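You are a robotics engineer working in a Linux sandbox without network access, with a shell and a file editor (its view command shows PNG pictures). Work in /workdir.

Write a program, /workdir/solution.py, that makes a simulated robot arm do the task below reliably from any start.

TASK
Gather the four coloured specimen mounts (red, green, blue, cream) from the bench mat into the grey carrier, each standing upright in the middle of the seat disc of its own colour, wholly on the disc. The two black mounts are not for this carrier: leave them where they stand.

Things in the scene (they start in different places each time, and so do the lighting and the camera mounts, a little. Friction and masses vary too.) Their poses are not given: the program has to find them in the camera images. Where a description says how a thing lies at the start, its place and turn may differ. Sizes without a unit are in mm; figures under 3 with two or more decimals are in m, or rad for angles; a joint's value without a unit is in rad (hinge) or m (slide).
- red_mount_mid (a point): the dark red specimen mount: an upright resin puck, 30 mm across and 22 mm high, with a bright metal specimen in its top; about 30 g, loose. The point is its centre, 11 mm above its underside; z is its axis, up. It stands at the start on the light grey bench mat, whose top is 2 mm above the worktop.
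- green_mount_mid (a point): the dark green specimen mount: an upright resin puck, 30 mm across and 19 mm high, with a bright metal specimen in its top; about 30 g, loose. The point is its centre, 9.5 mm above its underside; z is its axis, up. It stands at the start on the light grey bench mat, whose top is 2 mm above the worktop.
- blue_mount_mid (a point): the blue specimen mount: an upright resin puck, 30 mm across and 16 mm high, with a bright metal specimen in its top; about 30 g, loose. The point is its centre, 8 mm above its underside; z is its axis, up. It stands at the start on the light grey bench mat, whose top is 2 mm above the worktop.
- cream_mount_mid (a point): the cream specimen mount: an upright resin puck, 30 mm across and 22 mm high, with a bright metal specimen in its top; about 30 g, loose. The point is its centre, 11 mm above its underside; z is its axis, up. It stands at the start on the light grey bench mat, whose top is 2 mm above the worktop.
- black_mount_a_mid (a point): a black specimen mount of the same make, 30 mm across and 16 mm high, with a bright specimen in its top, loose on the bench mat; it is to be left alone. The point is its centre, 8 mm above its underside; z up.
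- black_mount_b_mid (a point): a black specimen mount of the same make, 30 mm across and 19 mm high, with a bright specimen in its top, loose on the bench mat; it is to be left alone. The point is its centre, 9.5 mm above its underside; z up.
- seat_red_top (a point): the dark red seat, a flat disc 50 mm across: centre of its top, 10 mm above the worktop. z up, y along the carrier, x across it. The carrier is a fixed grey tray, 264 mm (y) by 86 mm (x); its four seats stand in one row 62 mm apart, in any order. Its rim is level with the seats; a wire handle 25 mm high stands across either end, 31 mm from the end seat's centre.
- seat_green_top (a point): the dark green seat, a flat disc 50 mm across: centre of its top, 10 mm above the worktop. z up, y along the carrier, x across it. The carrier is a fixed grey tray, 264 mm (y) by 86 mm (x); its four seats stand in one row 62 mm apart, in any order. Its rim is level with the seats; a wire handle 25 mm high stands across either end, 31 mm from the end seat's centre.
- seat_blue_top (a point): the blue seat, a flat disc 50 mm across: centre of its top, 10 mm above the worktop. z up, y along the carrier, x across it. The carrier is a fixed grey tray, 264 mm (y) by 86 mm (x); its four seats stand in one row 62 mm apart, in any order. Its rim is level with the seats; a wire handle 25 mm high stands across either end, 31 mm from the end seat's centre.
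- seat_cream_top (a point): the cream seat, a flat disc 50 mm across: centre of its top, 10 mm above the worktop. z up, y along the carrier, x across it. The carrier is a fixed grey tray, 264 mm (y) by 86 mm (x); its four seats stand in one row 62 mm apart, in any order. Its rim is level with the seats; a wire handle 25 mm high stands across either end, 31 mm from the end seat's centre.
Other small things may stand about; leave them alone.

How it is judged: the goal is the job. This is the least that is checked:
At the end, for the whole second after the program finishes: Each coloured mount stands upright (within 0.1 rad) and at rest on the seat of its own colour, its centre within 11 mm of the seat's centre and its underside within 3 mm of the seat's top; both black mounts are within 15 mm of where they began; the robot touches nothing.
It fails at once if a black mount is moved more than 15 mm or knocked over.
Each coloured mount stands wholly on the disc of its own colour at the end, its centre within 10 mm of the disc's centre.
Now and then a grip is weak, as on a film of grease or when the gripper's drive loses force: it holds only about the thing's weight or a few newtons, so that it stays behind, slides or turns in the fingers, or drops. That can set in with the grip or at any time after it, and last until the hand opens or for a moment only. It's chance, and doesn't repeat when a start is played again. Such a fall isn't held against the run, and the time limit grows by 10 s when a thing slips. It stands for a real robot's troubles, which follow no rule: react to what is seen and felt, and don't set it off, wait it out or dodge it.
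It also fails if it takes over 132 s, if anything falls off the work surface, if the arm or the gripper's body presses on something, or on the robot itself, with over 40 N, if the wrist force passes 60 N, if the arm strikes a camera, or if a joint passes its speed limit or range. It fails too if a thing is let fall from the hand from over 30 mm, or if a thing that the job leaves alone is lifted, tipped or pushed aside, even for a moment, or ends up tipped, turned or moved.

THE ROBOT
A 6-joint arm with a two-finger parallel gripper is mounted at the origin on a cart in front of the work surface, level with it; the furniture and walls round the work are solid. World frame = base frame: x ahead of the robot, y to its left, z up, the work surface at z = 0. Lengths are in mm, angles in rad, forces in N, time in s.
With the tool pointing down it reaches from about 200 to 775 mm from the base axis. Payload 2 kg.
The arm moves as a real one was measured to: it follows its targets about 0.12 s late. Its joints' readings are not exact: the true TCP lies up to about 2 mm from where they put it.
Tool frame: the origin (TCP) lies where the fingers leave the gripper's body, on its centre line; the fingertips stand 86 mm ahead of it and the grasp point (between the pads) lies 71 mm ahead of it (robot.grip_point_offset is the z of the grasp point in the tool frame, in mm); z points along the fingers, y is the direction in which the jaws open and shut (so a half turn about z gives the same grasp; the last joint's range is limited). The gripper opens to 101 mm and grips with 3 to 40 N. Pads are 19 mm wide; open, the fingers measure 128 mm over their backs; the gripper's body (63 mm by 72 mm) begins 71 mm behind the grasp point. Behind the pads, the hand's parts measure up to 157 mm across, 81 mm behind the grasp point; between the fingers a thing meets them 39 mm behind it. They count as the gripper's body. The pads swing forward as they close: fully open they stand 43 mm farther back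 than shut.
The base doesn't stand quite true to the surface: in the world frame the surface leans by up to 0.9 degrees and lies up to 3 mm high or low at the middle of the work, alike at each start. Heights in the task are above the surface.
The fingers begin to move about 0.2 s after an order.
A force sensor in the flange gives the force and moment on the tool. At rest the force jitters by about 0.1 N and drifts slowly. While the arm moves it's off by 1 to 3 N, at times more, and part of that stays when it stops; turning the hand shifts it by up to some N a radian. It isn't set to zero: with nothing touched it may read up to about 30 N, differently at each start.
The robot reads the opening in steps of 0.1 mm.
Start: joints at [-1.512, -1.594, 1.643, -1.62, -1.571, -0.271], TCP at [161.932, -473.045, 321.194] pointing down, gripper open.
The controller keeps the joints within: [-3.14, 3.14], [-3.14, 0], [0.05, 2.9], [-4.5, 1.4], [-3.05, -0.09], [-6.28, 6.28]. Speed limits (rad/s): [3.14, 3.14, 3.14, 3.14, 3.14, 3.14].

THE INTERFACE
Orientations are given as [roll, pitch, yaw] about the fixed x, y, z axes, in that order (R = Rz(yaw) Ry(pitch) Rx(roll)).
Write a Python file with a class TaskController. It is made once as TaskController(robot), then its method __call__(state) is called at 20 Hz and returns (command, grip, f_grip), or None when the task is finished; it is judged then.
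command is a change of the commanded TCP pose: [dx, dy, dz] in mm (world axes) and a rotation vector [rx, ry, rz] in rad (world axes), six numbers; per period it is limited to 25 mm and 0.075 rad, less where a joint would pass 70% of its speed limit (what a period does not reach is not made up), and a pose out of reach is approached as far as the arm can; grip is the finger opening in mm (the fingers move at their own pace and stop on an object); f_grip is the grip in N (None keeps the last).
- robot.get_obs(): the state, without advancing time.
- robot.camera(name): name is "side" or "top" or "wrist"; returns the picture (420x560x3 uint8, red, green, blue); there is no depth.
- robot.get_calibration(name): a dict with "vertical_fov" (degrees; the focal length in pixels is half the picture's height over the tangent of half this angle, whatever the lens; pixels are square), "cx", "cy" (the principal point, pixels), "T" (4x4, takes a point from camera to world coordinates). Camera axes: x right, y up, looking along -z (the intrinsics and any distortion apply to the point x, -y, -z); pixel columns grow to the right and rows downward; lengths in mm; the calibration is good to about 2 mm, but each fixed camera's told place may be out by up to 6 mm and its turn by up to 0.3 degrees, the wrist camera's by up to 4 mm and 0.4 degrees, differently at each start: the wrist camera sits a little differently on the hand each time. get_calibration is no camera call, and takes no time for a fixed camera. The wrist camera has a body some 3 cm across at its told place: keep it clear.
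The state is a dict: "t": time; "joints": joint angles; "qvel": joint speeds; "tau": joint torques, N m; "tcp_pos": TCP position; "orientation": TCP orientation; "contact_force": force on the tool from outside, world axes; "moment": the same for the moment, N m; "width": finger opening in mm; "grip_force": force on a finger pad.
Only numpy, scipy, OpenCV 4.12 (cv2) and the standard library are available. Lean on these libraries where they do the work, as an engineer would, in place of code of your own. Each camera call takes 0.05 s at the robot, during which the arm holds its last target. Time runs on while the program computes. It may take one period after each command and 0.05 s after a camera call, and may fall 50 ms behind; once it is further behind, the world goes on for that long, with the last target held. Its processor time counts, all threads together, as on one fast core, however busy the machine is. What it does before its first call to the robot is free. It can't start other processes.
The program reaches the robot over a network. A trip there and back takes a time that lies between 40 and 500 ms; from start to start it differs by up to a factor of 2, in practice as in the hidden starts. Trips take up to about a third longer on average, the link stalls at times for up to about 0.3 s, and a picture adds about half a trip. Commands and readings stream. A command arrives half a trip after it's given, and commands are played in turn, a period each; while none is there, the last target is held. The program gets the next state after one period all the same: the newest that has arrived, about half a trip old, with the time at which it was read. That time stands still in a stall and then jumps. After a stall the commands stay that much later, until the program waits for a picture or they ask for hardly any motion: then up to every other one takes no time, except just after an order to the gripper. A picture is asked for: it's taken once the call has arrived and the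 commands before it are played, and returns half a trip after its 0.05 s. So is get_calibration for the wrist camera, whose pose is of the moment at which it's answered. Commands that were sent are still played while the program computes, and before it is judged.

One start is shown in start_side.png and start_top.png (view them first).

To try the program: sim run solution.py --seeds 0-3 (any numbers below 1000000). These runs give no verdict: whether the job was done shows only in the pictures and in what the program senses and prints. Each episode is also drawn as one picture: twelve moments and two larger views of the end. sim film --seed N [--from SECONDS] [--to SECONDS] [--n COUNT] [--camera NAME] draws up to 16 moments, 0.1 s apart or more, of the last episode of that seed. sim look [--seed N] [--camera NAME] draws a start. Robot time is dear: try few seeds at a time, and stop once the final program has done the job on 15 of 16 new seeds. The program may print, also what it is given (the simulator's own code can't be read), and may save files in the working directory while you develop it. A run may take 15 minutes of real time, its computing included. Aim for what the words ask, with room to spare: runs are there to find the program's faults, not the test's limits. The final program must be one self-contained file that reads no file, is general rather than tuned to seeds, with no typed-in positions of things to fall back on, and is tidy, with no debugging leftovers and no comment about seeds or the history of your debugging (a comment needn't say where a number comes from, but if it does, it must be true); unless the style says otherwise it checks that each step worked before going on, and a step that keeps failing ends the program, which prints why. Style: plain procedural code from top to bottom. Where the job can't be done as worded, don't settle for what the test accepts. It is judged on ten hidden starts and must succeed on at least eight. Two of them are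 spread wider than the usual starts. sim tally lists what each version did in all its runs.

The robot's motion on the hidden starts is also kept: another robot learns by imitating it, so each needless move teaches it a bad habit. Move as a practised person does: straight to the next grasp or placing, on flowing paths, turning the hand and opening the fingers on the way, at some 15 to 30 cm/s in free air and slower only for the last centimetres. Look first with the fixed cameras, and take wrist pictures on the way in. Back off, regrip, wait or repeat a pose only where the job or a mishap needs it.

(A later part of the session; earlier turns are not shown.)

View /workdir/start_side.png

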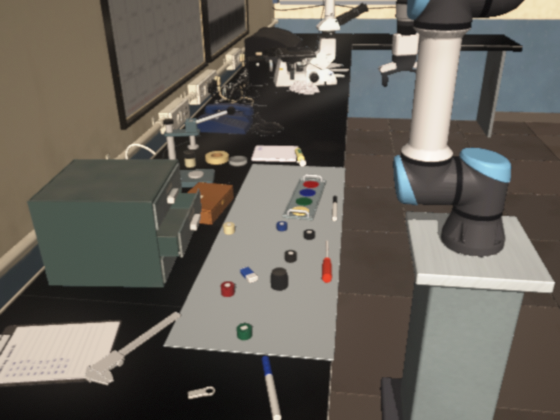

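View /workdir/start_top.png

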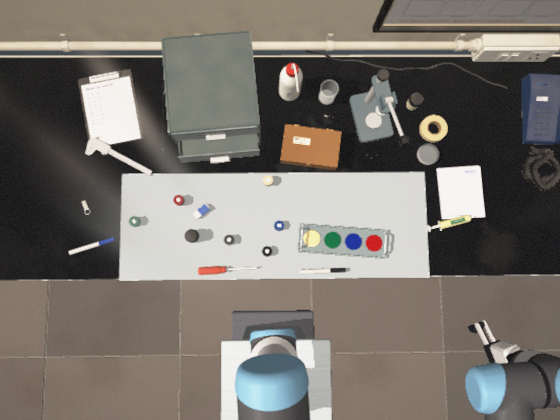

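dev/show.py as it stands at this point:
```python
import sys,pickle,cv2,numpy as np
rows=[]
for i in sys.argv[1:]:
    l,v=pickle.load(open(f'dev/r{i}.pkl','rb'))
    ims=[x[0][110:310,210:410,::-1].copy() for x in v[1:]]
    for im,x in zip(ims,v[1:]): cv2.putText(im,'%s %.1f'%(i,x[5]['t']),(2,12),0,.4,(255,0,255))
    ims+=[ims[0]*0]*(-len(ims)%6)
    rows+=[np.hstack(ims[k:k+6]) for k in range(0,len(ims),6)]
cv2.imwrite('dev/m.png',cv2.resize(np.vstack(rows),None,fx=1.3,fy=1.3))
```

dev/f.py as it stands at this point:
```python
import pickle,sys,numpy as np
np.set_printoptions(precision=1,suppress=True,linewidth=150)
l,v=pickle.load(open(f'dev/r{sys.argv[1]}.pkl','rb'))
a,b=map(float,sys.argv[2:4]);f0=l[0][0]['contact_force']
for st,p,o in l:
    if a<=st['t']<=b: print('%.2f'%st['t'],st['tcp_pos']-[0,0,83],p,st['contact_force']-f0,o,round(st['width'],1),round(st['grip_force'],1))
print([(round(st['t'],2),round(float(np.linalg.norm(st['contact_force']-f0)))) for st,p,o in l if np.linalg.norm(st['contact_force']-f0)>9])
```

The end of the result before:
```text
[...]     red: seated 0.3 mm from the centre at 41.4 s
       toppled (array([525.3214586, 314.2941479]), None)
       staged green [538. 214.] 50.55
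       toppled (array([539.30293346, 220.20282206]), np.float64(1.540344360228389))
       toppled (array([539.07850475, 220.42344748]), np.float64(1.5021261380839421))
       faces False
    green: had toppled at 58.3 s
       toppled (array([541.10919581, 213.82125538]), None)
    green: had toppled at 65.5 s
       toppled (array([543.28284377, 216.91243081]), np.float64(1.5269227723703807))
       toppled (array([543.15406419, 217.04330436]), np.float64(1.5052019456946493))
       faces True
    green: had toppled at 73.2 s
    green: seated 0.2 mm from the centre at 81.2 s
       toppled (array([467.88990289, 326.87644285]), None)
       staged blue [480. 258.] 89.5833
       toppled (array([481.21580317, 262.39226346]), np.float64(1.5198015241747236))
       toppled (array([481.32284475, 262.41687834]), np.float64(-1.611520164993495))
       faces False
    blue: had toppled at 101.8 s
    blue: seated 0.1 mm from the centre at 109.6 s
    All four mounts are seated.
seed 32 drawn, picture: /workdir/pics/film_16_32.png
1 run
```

```bash
cd /workdir; python3 dev/show.py 5945 4063; python3 dev/f.py 5945 0 0; python3 dev/f.py 4063 0 0
```

View /workdir/dev/m.png

View /workdir/pics/film_16_32.png

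View /workdir/pics/film_15_30.png

```text
[(21.61, 24), (21.66, 34), (21.71, 32), (21.76, 13), (32.31, 11)]
[(10.62, 10), (10.68, 13), (10.72, 16), (10.78, 20), (10.82, 23), (10.88, 23), (48.53, 9), (61.05, 10), (61.1, 14), (61.15, 11)]
```

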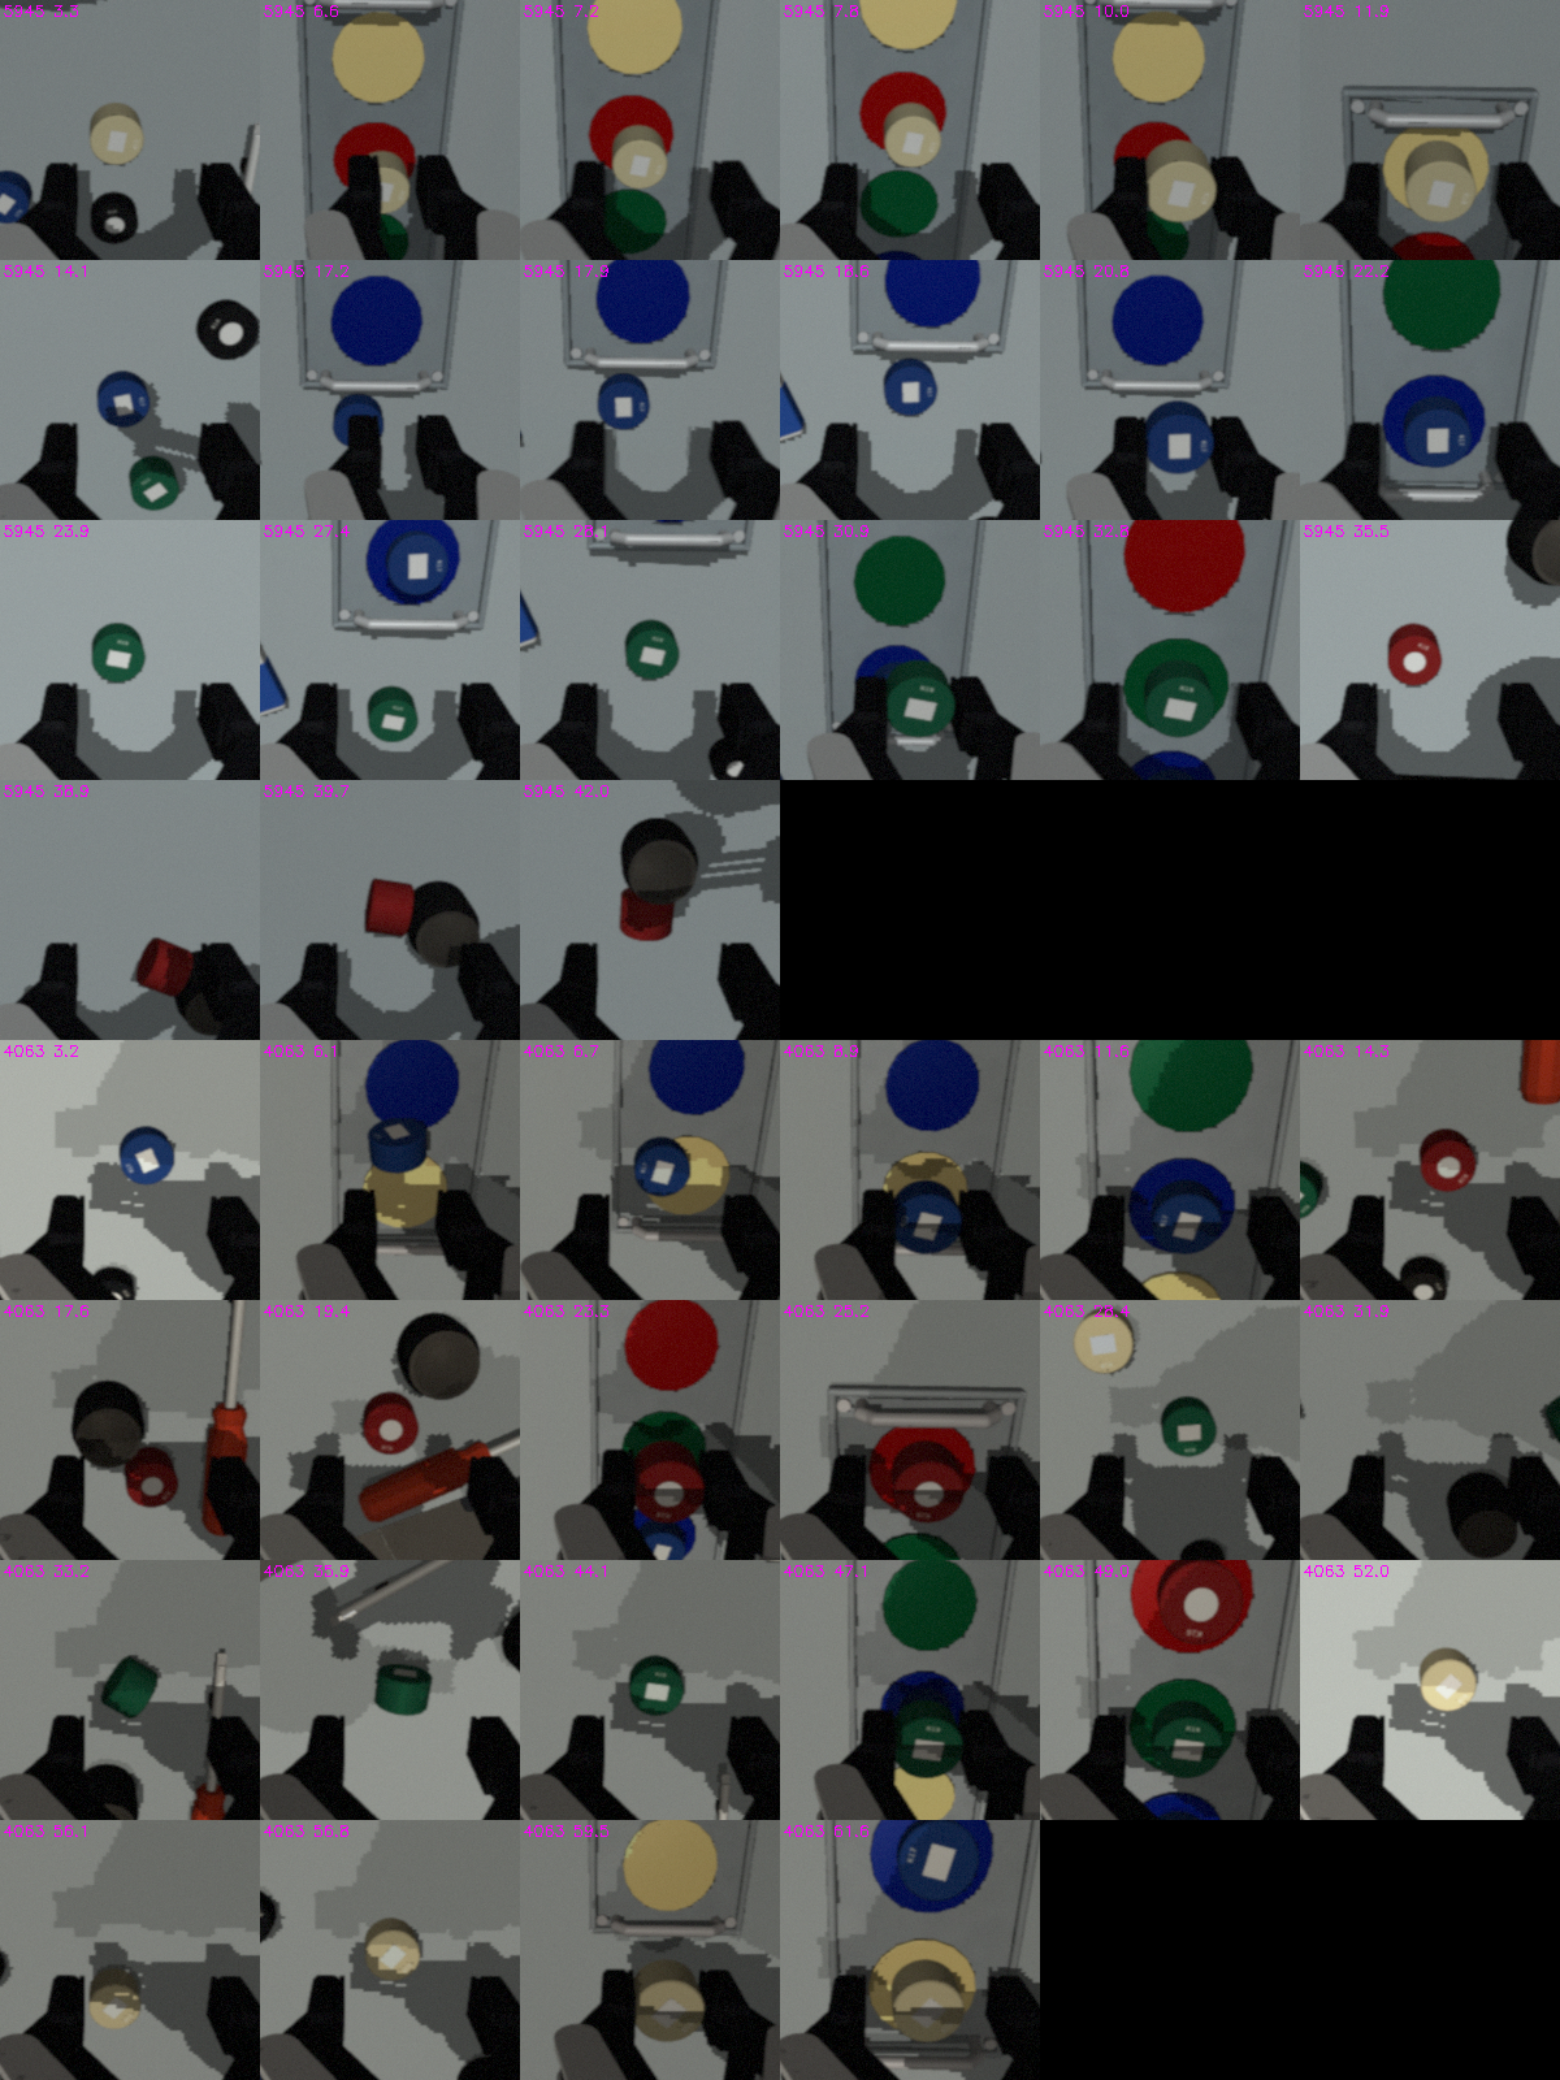

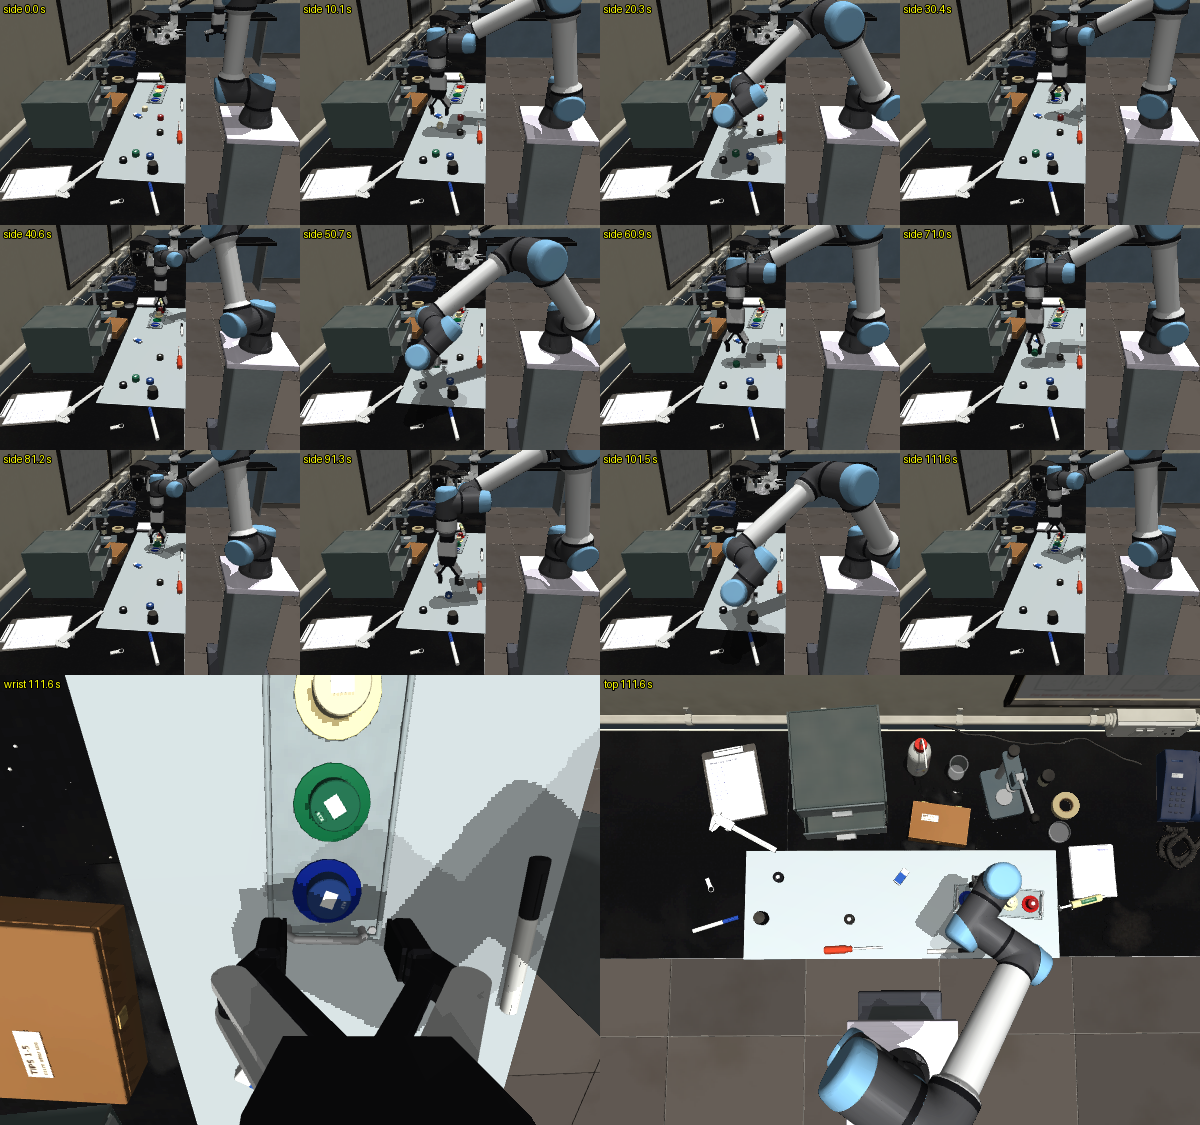

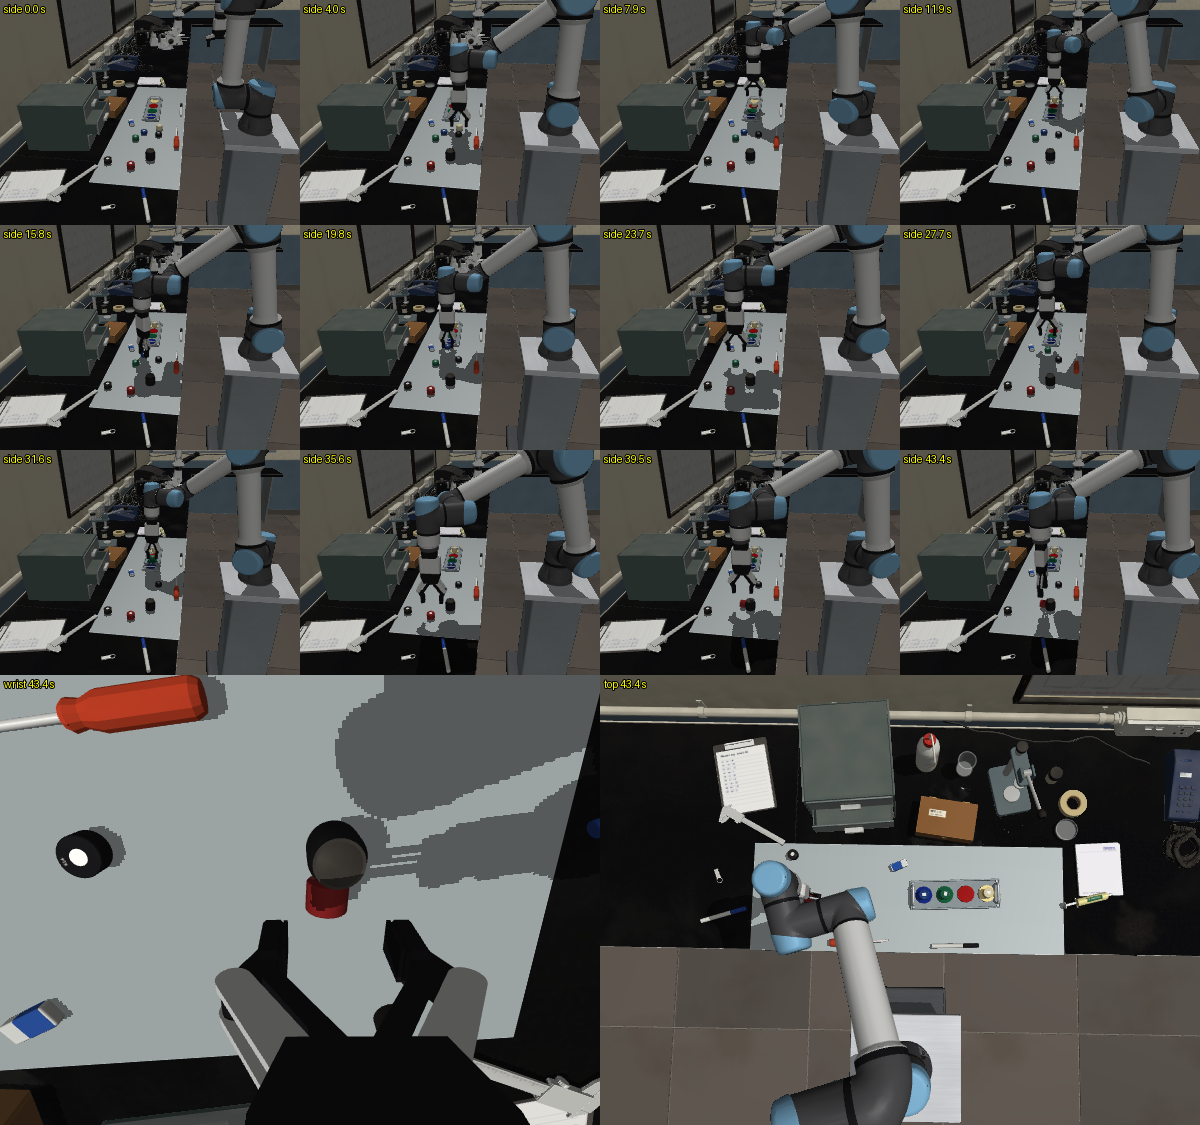

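```bash
cd /workdir; python3 dev/f.py 5945 18.9 22.3; python3 dev/f.py 4063 7.3 11.2 | awk 'NR%2'
```

```text
18.94 [506.   13.5  53.8] [505.7  13.6  20.   -1.5   0. ] [ 0.5 -0.2  0. ] 54.0 54.0 0.0
18.99 [505.9  13.5  45. ] [505.7  13.6  16.8  -1.5   0. ] [ 1.4 -0.2 -0.8] 54.0 54.0 0.0
19.03 [505.8  13.5  37.8] [505.7  13.6  14.   -1.5   0. ] [ 0.6  0.7 -2.1] 54.0 54.0 0.0
19.09 [505.6  13.5  29.3] [505.7  13.6  11.9  -1.5   0. ] [-0.6  0.4 -2.4] 54.0 54.0 0.0
19.14 [505.6  13.6  23.8] [505.7  13.6  10.7  -1.5   0. ] [-0.2  0.8 -1.8] 54.0 54.0 0.0
19.19 [505.6  13.6  19.7] [505.7  13.6  10.1  -1.5   0. ] [ 0.6  0.2 -1.1] 54.0 54.0 0.0
19.24 [505.6  13.6  16.3] [505.7  13.6  10.   -1.5   0. ] [-0.5  0.  -0.5] 54.0 54.0 0.0
19.29 [505.6  13.6  13.8] [505.7  13.6  10.   -1.5   0. ] [ 0.4  0.3 -0.9] 18.0 54.0 0.0
19.34 [505.6  13.6  12.1] [505.7  13.6  10.   -1.5   0. ] [ 0.1 -0.7 -0.3] 18.0 54.0 0.0
19.39 [505.6  13.6  10.9] [505.7  13.6  10.   -1.5   0. ] [ 0.2 -0.2  0.1] 18.0 54.0 0.0
19.44 [505.6  13.6  10.4] [505.7  13.6  10.   -1.5   0. ] [-0.   0.6 -0.7] 18.0 54.0 0.0
19.49 [505.6  13.6  10.1] [505.7  13.6  10.   -1.5   0. ] [ 0.5  0.5 -0. ] 18.0 54.0 0.0
19.54 [505.7  13.6  10. ] [505.7  13.6  10.   -1.5   0. ] [0.3 1.  0.2] 18.0 54.0 0.0
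19.59 [505.7  13.5  10. ] [505.7  13.6  10.   -1.5   0. ] [ 0.3  0.7 -0.1] 18.0 52.0 0.0
19.64 [505.7  13.6  10. ] [505.7  13.6  10.   -1.5   0. ] [ 0.5  0.6 -0.3] 18.0 45.9 0.0
19.69 [505.7  13.5  10. ] [505.7  13.6  10.   -1.5   0. ] [ 0.4  0.8 -0.2] 18.0 39.4 0.0
19.74 [505.7  13.5  10. ] [505.7  13.6  10.   -1.5   0. ] [0.2 0.7 0.6] 18.0 33.1 0.3
19.79 [505.8  13.5  10.1] [505.7  13.6  10.   -1.5   0. ] [-0.5  0.8  3.6] 18.0 29.2 10.9
19.84 [505.8  13.5  10.1] [505.7  13.6  10.4  -1.5   0. ] [-0.1  0.8  2.7] 18.0 29.2 10.9
19.89 [505.8  13.5  10.1] [505.7  13.6  11.9  -1.5   0. ] [-0.2  0.9  2.9] 18.0 29.2 10.9
19.93 [505.8  13.5  10.1] [505.7  13.6  15.6  -1.5   0. ] [-0.3  0.2  2.4] 18.0 29.2 10.9
19.99 [505.8  13.6  10.2] [505.7  13.6  21.8  -1.5   0. ] [0.3 0.4 0.6] 18.0 29.2 10.7
20.04 [505.6  13.6  10.4] [505.7  13.6  30.   -1.5   0. ] [ 0.1  0.3 -0.2] 18.0 29.1 10.9
20.08 [505.5  13.6  11.3] [505.7  13.6  39.5  -1.5   0. ] [-0.1 -0.1  0. ] 18.0 29.1 10.9
20.14 [505.5  13.6  14.2] [505.2  12.9  49.   -1.5   0. ] [-1.   1.1 -1.2] 18.0 29.1 10.9
20.19 [505.5  13.6  18.9] [503.3  10.3  57.3  -1.5   0. ] [-0.1  0.4 -0.7] 18.0 29.1 10.9
20.23 [505.5  13.6  24.3] [499.4   5.   63.4  -1.5   0. ] [-0.1  0.3 -0.4] 18.0 29.1 10.9
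20.29 [505.5  13.4  33.7] [494.6  -1.5  67.2  -1.5   0. ] [-0.2  0.5 -1.6] 18.0 29.1 10.9
20.34 [505.2  12.8  42.5] [490.8  -6.8  68.8  -1.5   0. ] [ 0.9  1.8 -0.7] 18.0 29.1 10.9
20.39 [503.9  10.8  51. ] [488.8  -9.4  69.2  -1.5   0. ] [1.7 2.2 0. ] 18.0 29.1 10.9
20.44 [501.3   7.1  58.1] [488.3 -10.   69.2  -1.5   0. ] [0.8 1.3 0.1] 18.0 29.1 10.9
20.49 [497.6   2.1  63.2] [488.3 -10.   69.2  -1.5   0. ] [0.1 0.3 0.1] 18.0 29.1 10.9
20.54 [494.   -2.8  66.4] [488.3 -10.   69.2  -1.5   0. ] [-0.5  1.   0.4] 18.0 29.1 10.9
20.59 [491.3  -6.4  68.1] [488.3 -10.   69.2  -1.5   0. ] [-0.4 -0.  -0.6] 18.0 29.1 10.9
20.63 [489.9  -8.2  68.8] [488.4 -10.4  68.9  -1.5   0. ] [-0.1  0.2 -1.4] 18.0 29.1 10.9
20.85 [488.4 -10.   69.2] [488.8 -12.1  67.6  -1.5   0. ] [ 1.7  0.5 -0.7] 18.0 28.3 16.3
20.91 [488.4 -10.   69.2] [489.7 -15.9  64.7  -1.5   0. ] [ 1.3  0.6 -0.7] 18.0 28.3 16.3
20.96 [488.4 -10.1  69.2] [491.  -21.6  60.1  -1.5   0. ] [ 1.3  0.9 -0.9] 18.0 28.3 16.3
21.00 [488.4 -10.4  69. ] [492.6 -28.7  54.5  -1.5   0. ] [ 1.6  1.  -0.6] 18.0 28.3 16.3
21.05 [488.7 -11.5  68.1] [494.2 -35.8  48.4  -1.5   0. ] [0.7 2.  0.1] 18.0 28.3 16.3
21.10 [489.4 -14.   66.2] [495.6 -41.5  42.6  -1.5   0. ] [0.1 1.3 0.3] 18.0 28.3 16.3
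21.16 [490.6 -19.   62.3] [496.4 -45.3  37.6  -1.5   0. ] [ 0.1  0.9 -0.2] 18.0 28.3 16.3
21.21 [491.9 -24.7  57.7] [496.8 -47.   33.5  -1.5   0. ] [-1.7  0.8 -0.6] 18.0 28.3 16.3
21.26 [493.3 -31.   52.2] [496.9 -47.4  30.   -1.5   0. ] [-0.7  0.2  0.2] 18.0 28.3 16.3
21.31 [494.6 -36.9  46.6] [496.9 -47.4  26.8  -1.5   0. ] [-0.1 -0.3  0.5] 18.0 28.3 16.3
21.36 [495.6 -41.6  41.4] [496.9 -47.4  24.   -1.5   0. ] [ 0.7 -1.2 -0.6] 18.0 28.3 16.3
21.41 [496.2 -44.6  36.7] [496.9 -47.4  21.9  -1.5   0. ] [ 0.8 -0.3 -0.6] 18.0 28.3 16.3
21.46 [496.6 -46.2  32.7] [496.9 -47.4  20.6  -1.5   0. ] [ 0.4  0.1 -1.8] 18.0 28.3 16.3
21.50 [496.7 -46.8  29.7] [496.9 -47.4  20.1  -1.5   0. ] [-0.2  0.9 -1.6] 18.0 28.3 16.3
21.56 [496.8 -47.2  26.1] [496.9 -47.4  20.   -1.5   0. ] [-0.1  0.3 -0.9] 18.0 28.3 16.3
21.61 [497.  -47.4  24.2] [496.9 -47.4  24.2  -1.5   0. ] [-6.   3.  23.5] 54.0 28.7 13.3
21.66 [497.4 -47.6  23.2] [496.9 -47.4  24.2  -1.5   0. ] [-8.2  3.4 33. ] 54.0 28.8 14.8
21.71 [497.5 -47.6  22.3] [496.9 -47.4  24.2  -1.5   0. ] [-7.5  2.5 30.9] 54.0 28.8 14.1
21.76 [497.4 -47.6  22.3] [496.9 -47.4  24.2  -1.5   0. ] [-1.7  0.7 12.9] 54.0 28.8 13.0
21.80 [497.1 -47.5  22.8] [496.9 -47.4  24.2  -1.5   0. ] [ 0.6  0.6 -0.4] 54.0 28.8 12.0
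21.86 [497.  -47.4  23.5] [496.9 -47.4  24.2  -1.5   0. ] [ 0.   0.5 -1.1] 54.0 28.8 12.0
21.90 [496.9 -47.4  23.8] [496.9 -47.4  24.2  -1.5   0. ] [ 0.4  0.5 -0.6] 54.0 30.1 0.2
21.96 [496.9 -47.4  24.1] [496.9 -47.4  24.2  -1.5   0. ] [ 0.2  0.6 -0.6] 54.0 37.1 0.0
22.01 [496.9 -47.4  24.1] [496.9 -47.4  24.6  -1.5   0. ] [ 0.3  0.8 -0.4] 54.0 43.4 0.0
22.23 [496.9 -47.4  24.1] [496.9 -47.4  26.7  -1.5   0. ] [ 0.2  0.5 -0.7] 54.0 54.0 0.0
22.27 [496.9 -47.4  24.2] [496.9 -47.4  31.2  -1.5   0. ] [ 0.1  0.8 -0.6] 54.0 54.0 0.0
[(21.61, 24), (21.66, 34), (21.71, 32), (21.76, 13), (32.31, 11)]
7.31 [ 459.6 -139.7   28.8] [ 459.5 -139.8   19.4   -1.6    0. ] [ 0.5 -1.4  0. ] 54.0 54.0 0.0
7.41 [ 459.5 -139.7   23. ] [ 459.5 -139.8   19.3   -1.6    0. ] [-0.  -0.4  0.5] 18.0 54.0 0.0
7.51 [ 459.5 -139.7   20.2] [ 459.5 -139.8   19.3   -1.6    0. ] [ 0.5 -0.5  0.1] 18.0 54.0 0.0
7.61 [ 459.5 -139.7   19.4] [ 459.5 -139.8   19.3   -1.6    0. ] [ 0.8 -0.8  0.3] 18.0 54.0 0.0
7.71 [ 459.5 -139.7   19.3] [ 459.5 -139.8   19.3   -1.6    0. ] [ 1.2 -0.5  0.2] 18.0 52.0 0.0
7.81 [ 459.5 -139.8   19.3] [ 459.5 -139.8   19.3   -1.6    0. ] [ 1.2 -0.8  0.2] 18.0 39.4 0.0
7.91 [ 459.6 -139.8   19.4] [ 459.5 -139.8   19.3   -1.6    0. ] [0.2 0.3 4.7] 18.0 29.2 11.0
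8.01 [ 459.6 -139.8   19.4] [ 459.5 -139.8   20.9   -1.6    0. ] [ 0.6 -0.4  3.2] 18.0 29.2 10.9
8.11 [ 459.6 -139.8   19.4] [ 459.5 -139.8   29.4   -1.6    0. ] [ 1.2 -0.2  1.2] 18.0 29.2 10.8
8.20 [ 459.5 -139.7   20.4] [ 459.5 -139.8   44.8   -1.6    0. ] [ 0.2 -0.7 -0.9] 18.0 29.1 10.9
8.31 [ 459.4 -139.7   26.9] [ 457.2 -141.8   60.1   -1.6    0. ] [-1.4  0.2 -1.4] 18.0 29.1 10.9
8.41 [ 459.4 -139.8   39.8] [ 453.  -145.5   68.6   -1.6    0. ] [ 0.5 -1.  -1. ] 18.0 29.1 10.9
8.51 [ 457.9 -141.4   54.6] [ 452.4 -146.    70.3   -1.6    0. ] [-1.4  0.1  1.1] 18.0 29.1 10.9
8.61 [ 454.7 -144.3   65.2] [ 452.4 -146.    70.3   -1.6    0. ] [-0.1 -1.4  0.4] 18.0 29.1 10.9
8.71 [ 453.  -145.7   69.4] [ 452.4 -146.3   70.2   -1.6    0. ] [-0.6 -0.8 -1.1] 18.0 29.1 10.9
8.89 [ 452.4 -146.    70.3] [ 451.6 -150.4   67.6   -1.6    0. ] [-0.  -0.5 -1.1] 18.0 29.1 10.9
8.89 [ 452.4 -146.    70.3] [ 449.6 -161.6   60.4   -1.6    0. ] [-0.  -0.5 -1.1] 18.0 29.1 10.9
9.18 [ 452.4 -146.    70.3] [ 446.9 -176.3   51.    -1.6    0. ] [ 0.1 -0.6 -1.2] 18.0 29.1 10.9
9.27 [ 452.4 -146.1   70.2] [ 444.9 -187.4   42.1   -1.6    0. ] [ 0.1 -0.1 -1. ] 18.0 29.1 10.9
9.38 [ 452.1 -148.2   69. ] [ 444.1 -191.5   34.6   -1.6    0. ] [ 0.6  0.2 -0.8] 18.0 29.1 10.9
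9.47 [ 450.8 -155.5   64.3] [ 444.1 -191.8   28.    -1.6    0. ] [-0.1 -0.7  0.4] 18.0 29.1 10.9
9.57 [ 448.6 -168.    56.3] [ 444.1 -191.8   23.1   -1.6    0. ] [-0.2 -0.3 -0.6] 18.0 29.1 10.9
9.68 [ 446.2 -180.7   47.3] [ 444.1 -191.8   21.3   -1.6    0. ] [-0.7 -0.5 -0.7] 18.0 29.1 10.9
9.78 [ 444.7 -188.6   39.1] [ 444.1 -191.8   21.    -1.6    0. ] [ 0.6 -1.4 -1.7] 18.0 29.1 10.9
9.88 [ 444.2 -191.2   31.9] [ 444.1 -191.8   20.6   -1.6    0. ] [ 1.4 -1.  -1.3] 18.0 29.1 10.9
9.97 [ 444.1 -191.7   26. ] [ 444.1 -191.8   20.2   -1.6    0. ] [ 0.4 -1.4 -1.4] 18.0 29.1 10.9
10.07 [ 444.  -191.8   22.6] [ 444.1 -191.8   19.8   -1.6    0. ] [-0.2 -0.7 -0.3] 18.0 29.1 10.9
10.18 [ 444.  -191.8   21.3] [ 444.1 -191.8   19.4   -1.6    0. ] [ 0.  -0.3 -0.2] 18.0 29.1 10.9
10.28 [ 444.1 -191.8   20.8] [ 444.1 -191.8   19.    -1.6    0. ] [-0.1 -0.  -0. ] 18.0 29.1 10.9
10.38 [ 444.1 -191.8   20.4] [ 444.1 -191.8   18.6   -1.6    0. ] [-0.4 -0.3 -0.6] 18.0 29.1 10.9
10.47 [ 444.1 -191.8   20. ] [ 444.1 -191.8   18.2   -1.6    0. ] [-0.3 -0.1 -0.3] 18.0 29.1 10.9
10.57 [ 444.2 -191.9   19.8] [ 444.1 -191.8   19.9   -1.6    0. ] [-1.9  0.5  7.4] 54.0 29.1 11.5
10.68 [ 444.3 -192.    19.7] [ 444.1 -191.8   19.9   -1.6    0. ] [-3.2  1.7 12.9] 54.0 29.1 12.0
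10.78 [ 444.4 -192.    19.6] [ 444.1 -191.8   19.9   -1.6    0. ] [-4.1  3.2 19.1] 54.0 29.2 12.4
10.88 [ 444.5 -192.1   19.5] [ 444.1 -191.8   19.9   -1.6    0. ] [-5.   3.6 22.5] 54.0 29.2 12.7
10.97 [ 444.4 -192.    19.9] [ 444.1 -191.8   19.9   -1.6    0. ] [ 0.5 -0.4  1.3] 54.0 29.1 11.1
11.07 [ 444.1 -191.9   19.9] [ 444.1 -191.8   19.9   -1.6    0. ] [ 0.2 -0.4 -0.1] 54.0 34.2 0.0
11.18 [ 444.1 -191.8   19.9] [ 444.1 -191.8   20.2   -1.6    0. ] [-0.2 -0.5  0.2] 54.0 46.9 0.0
```

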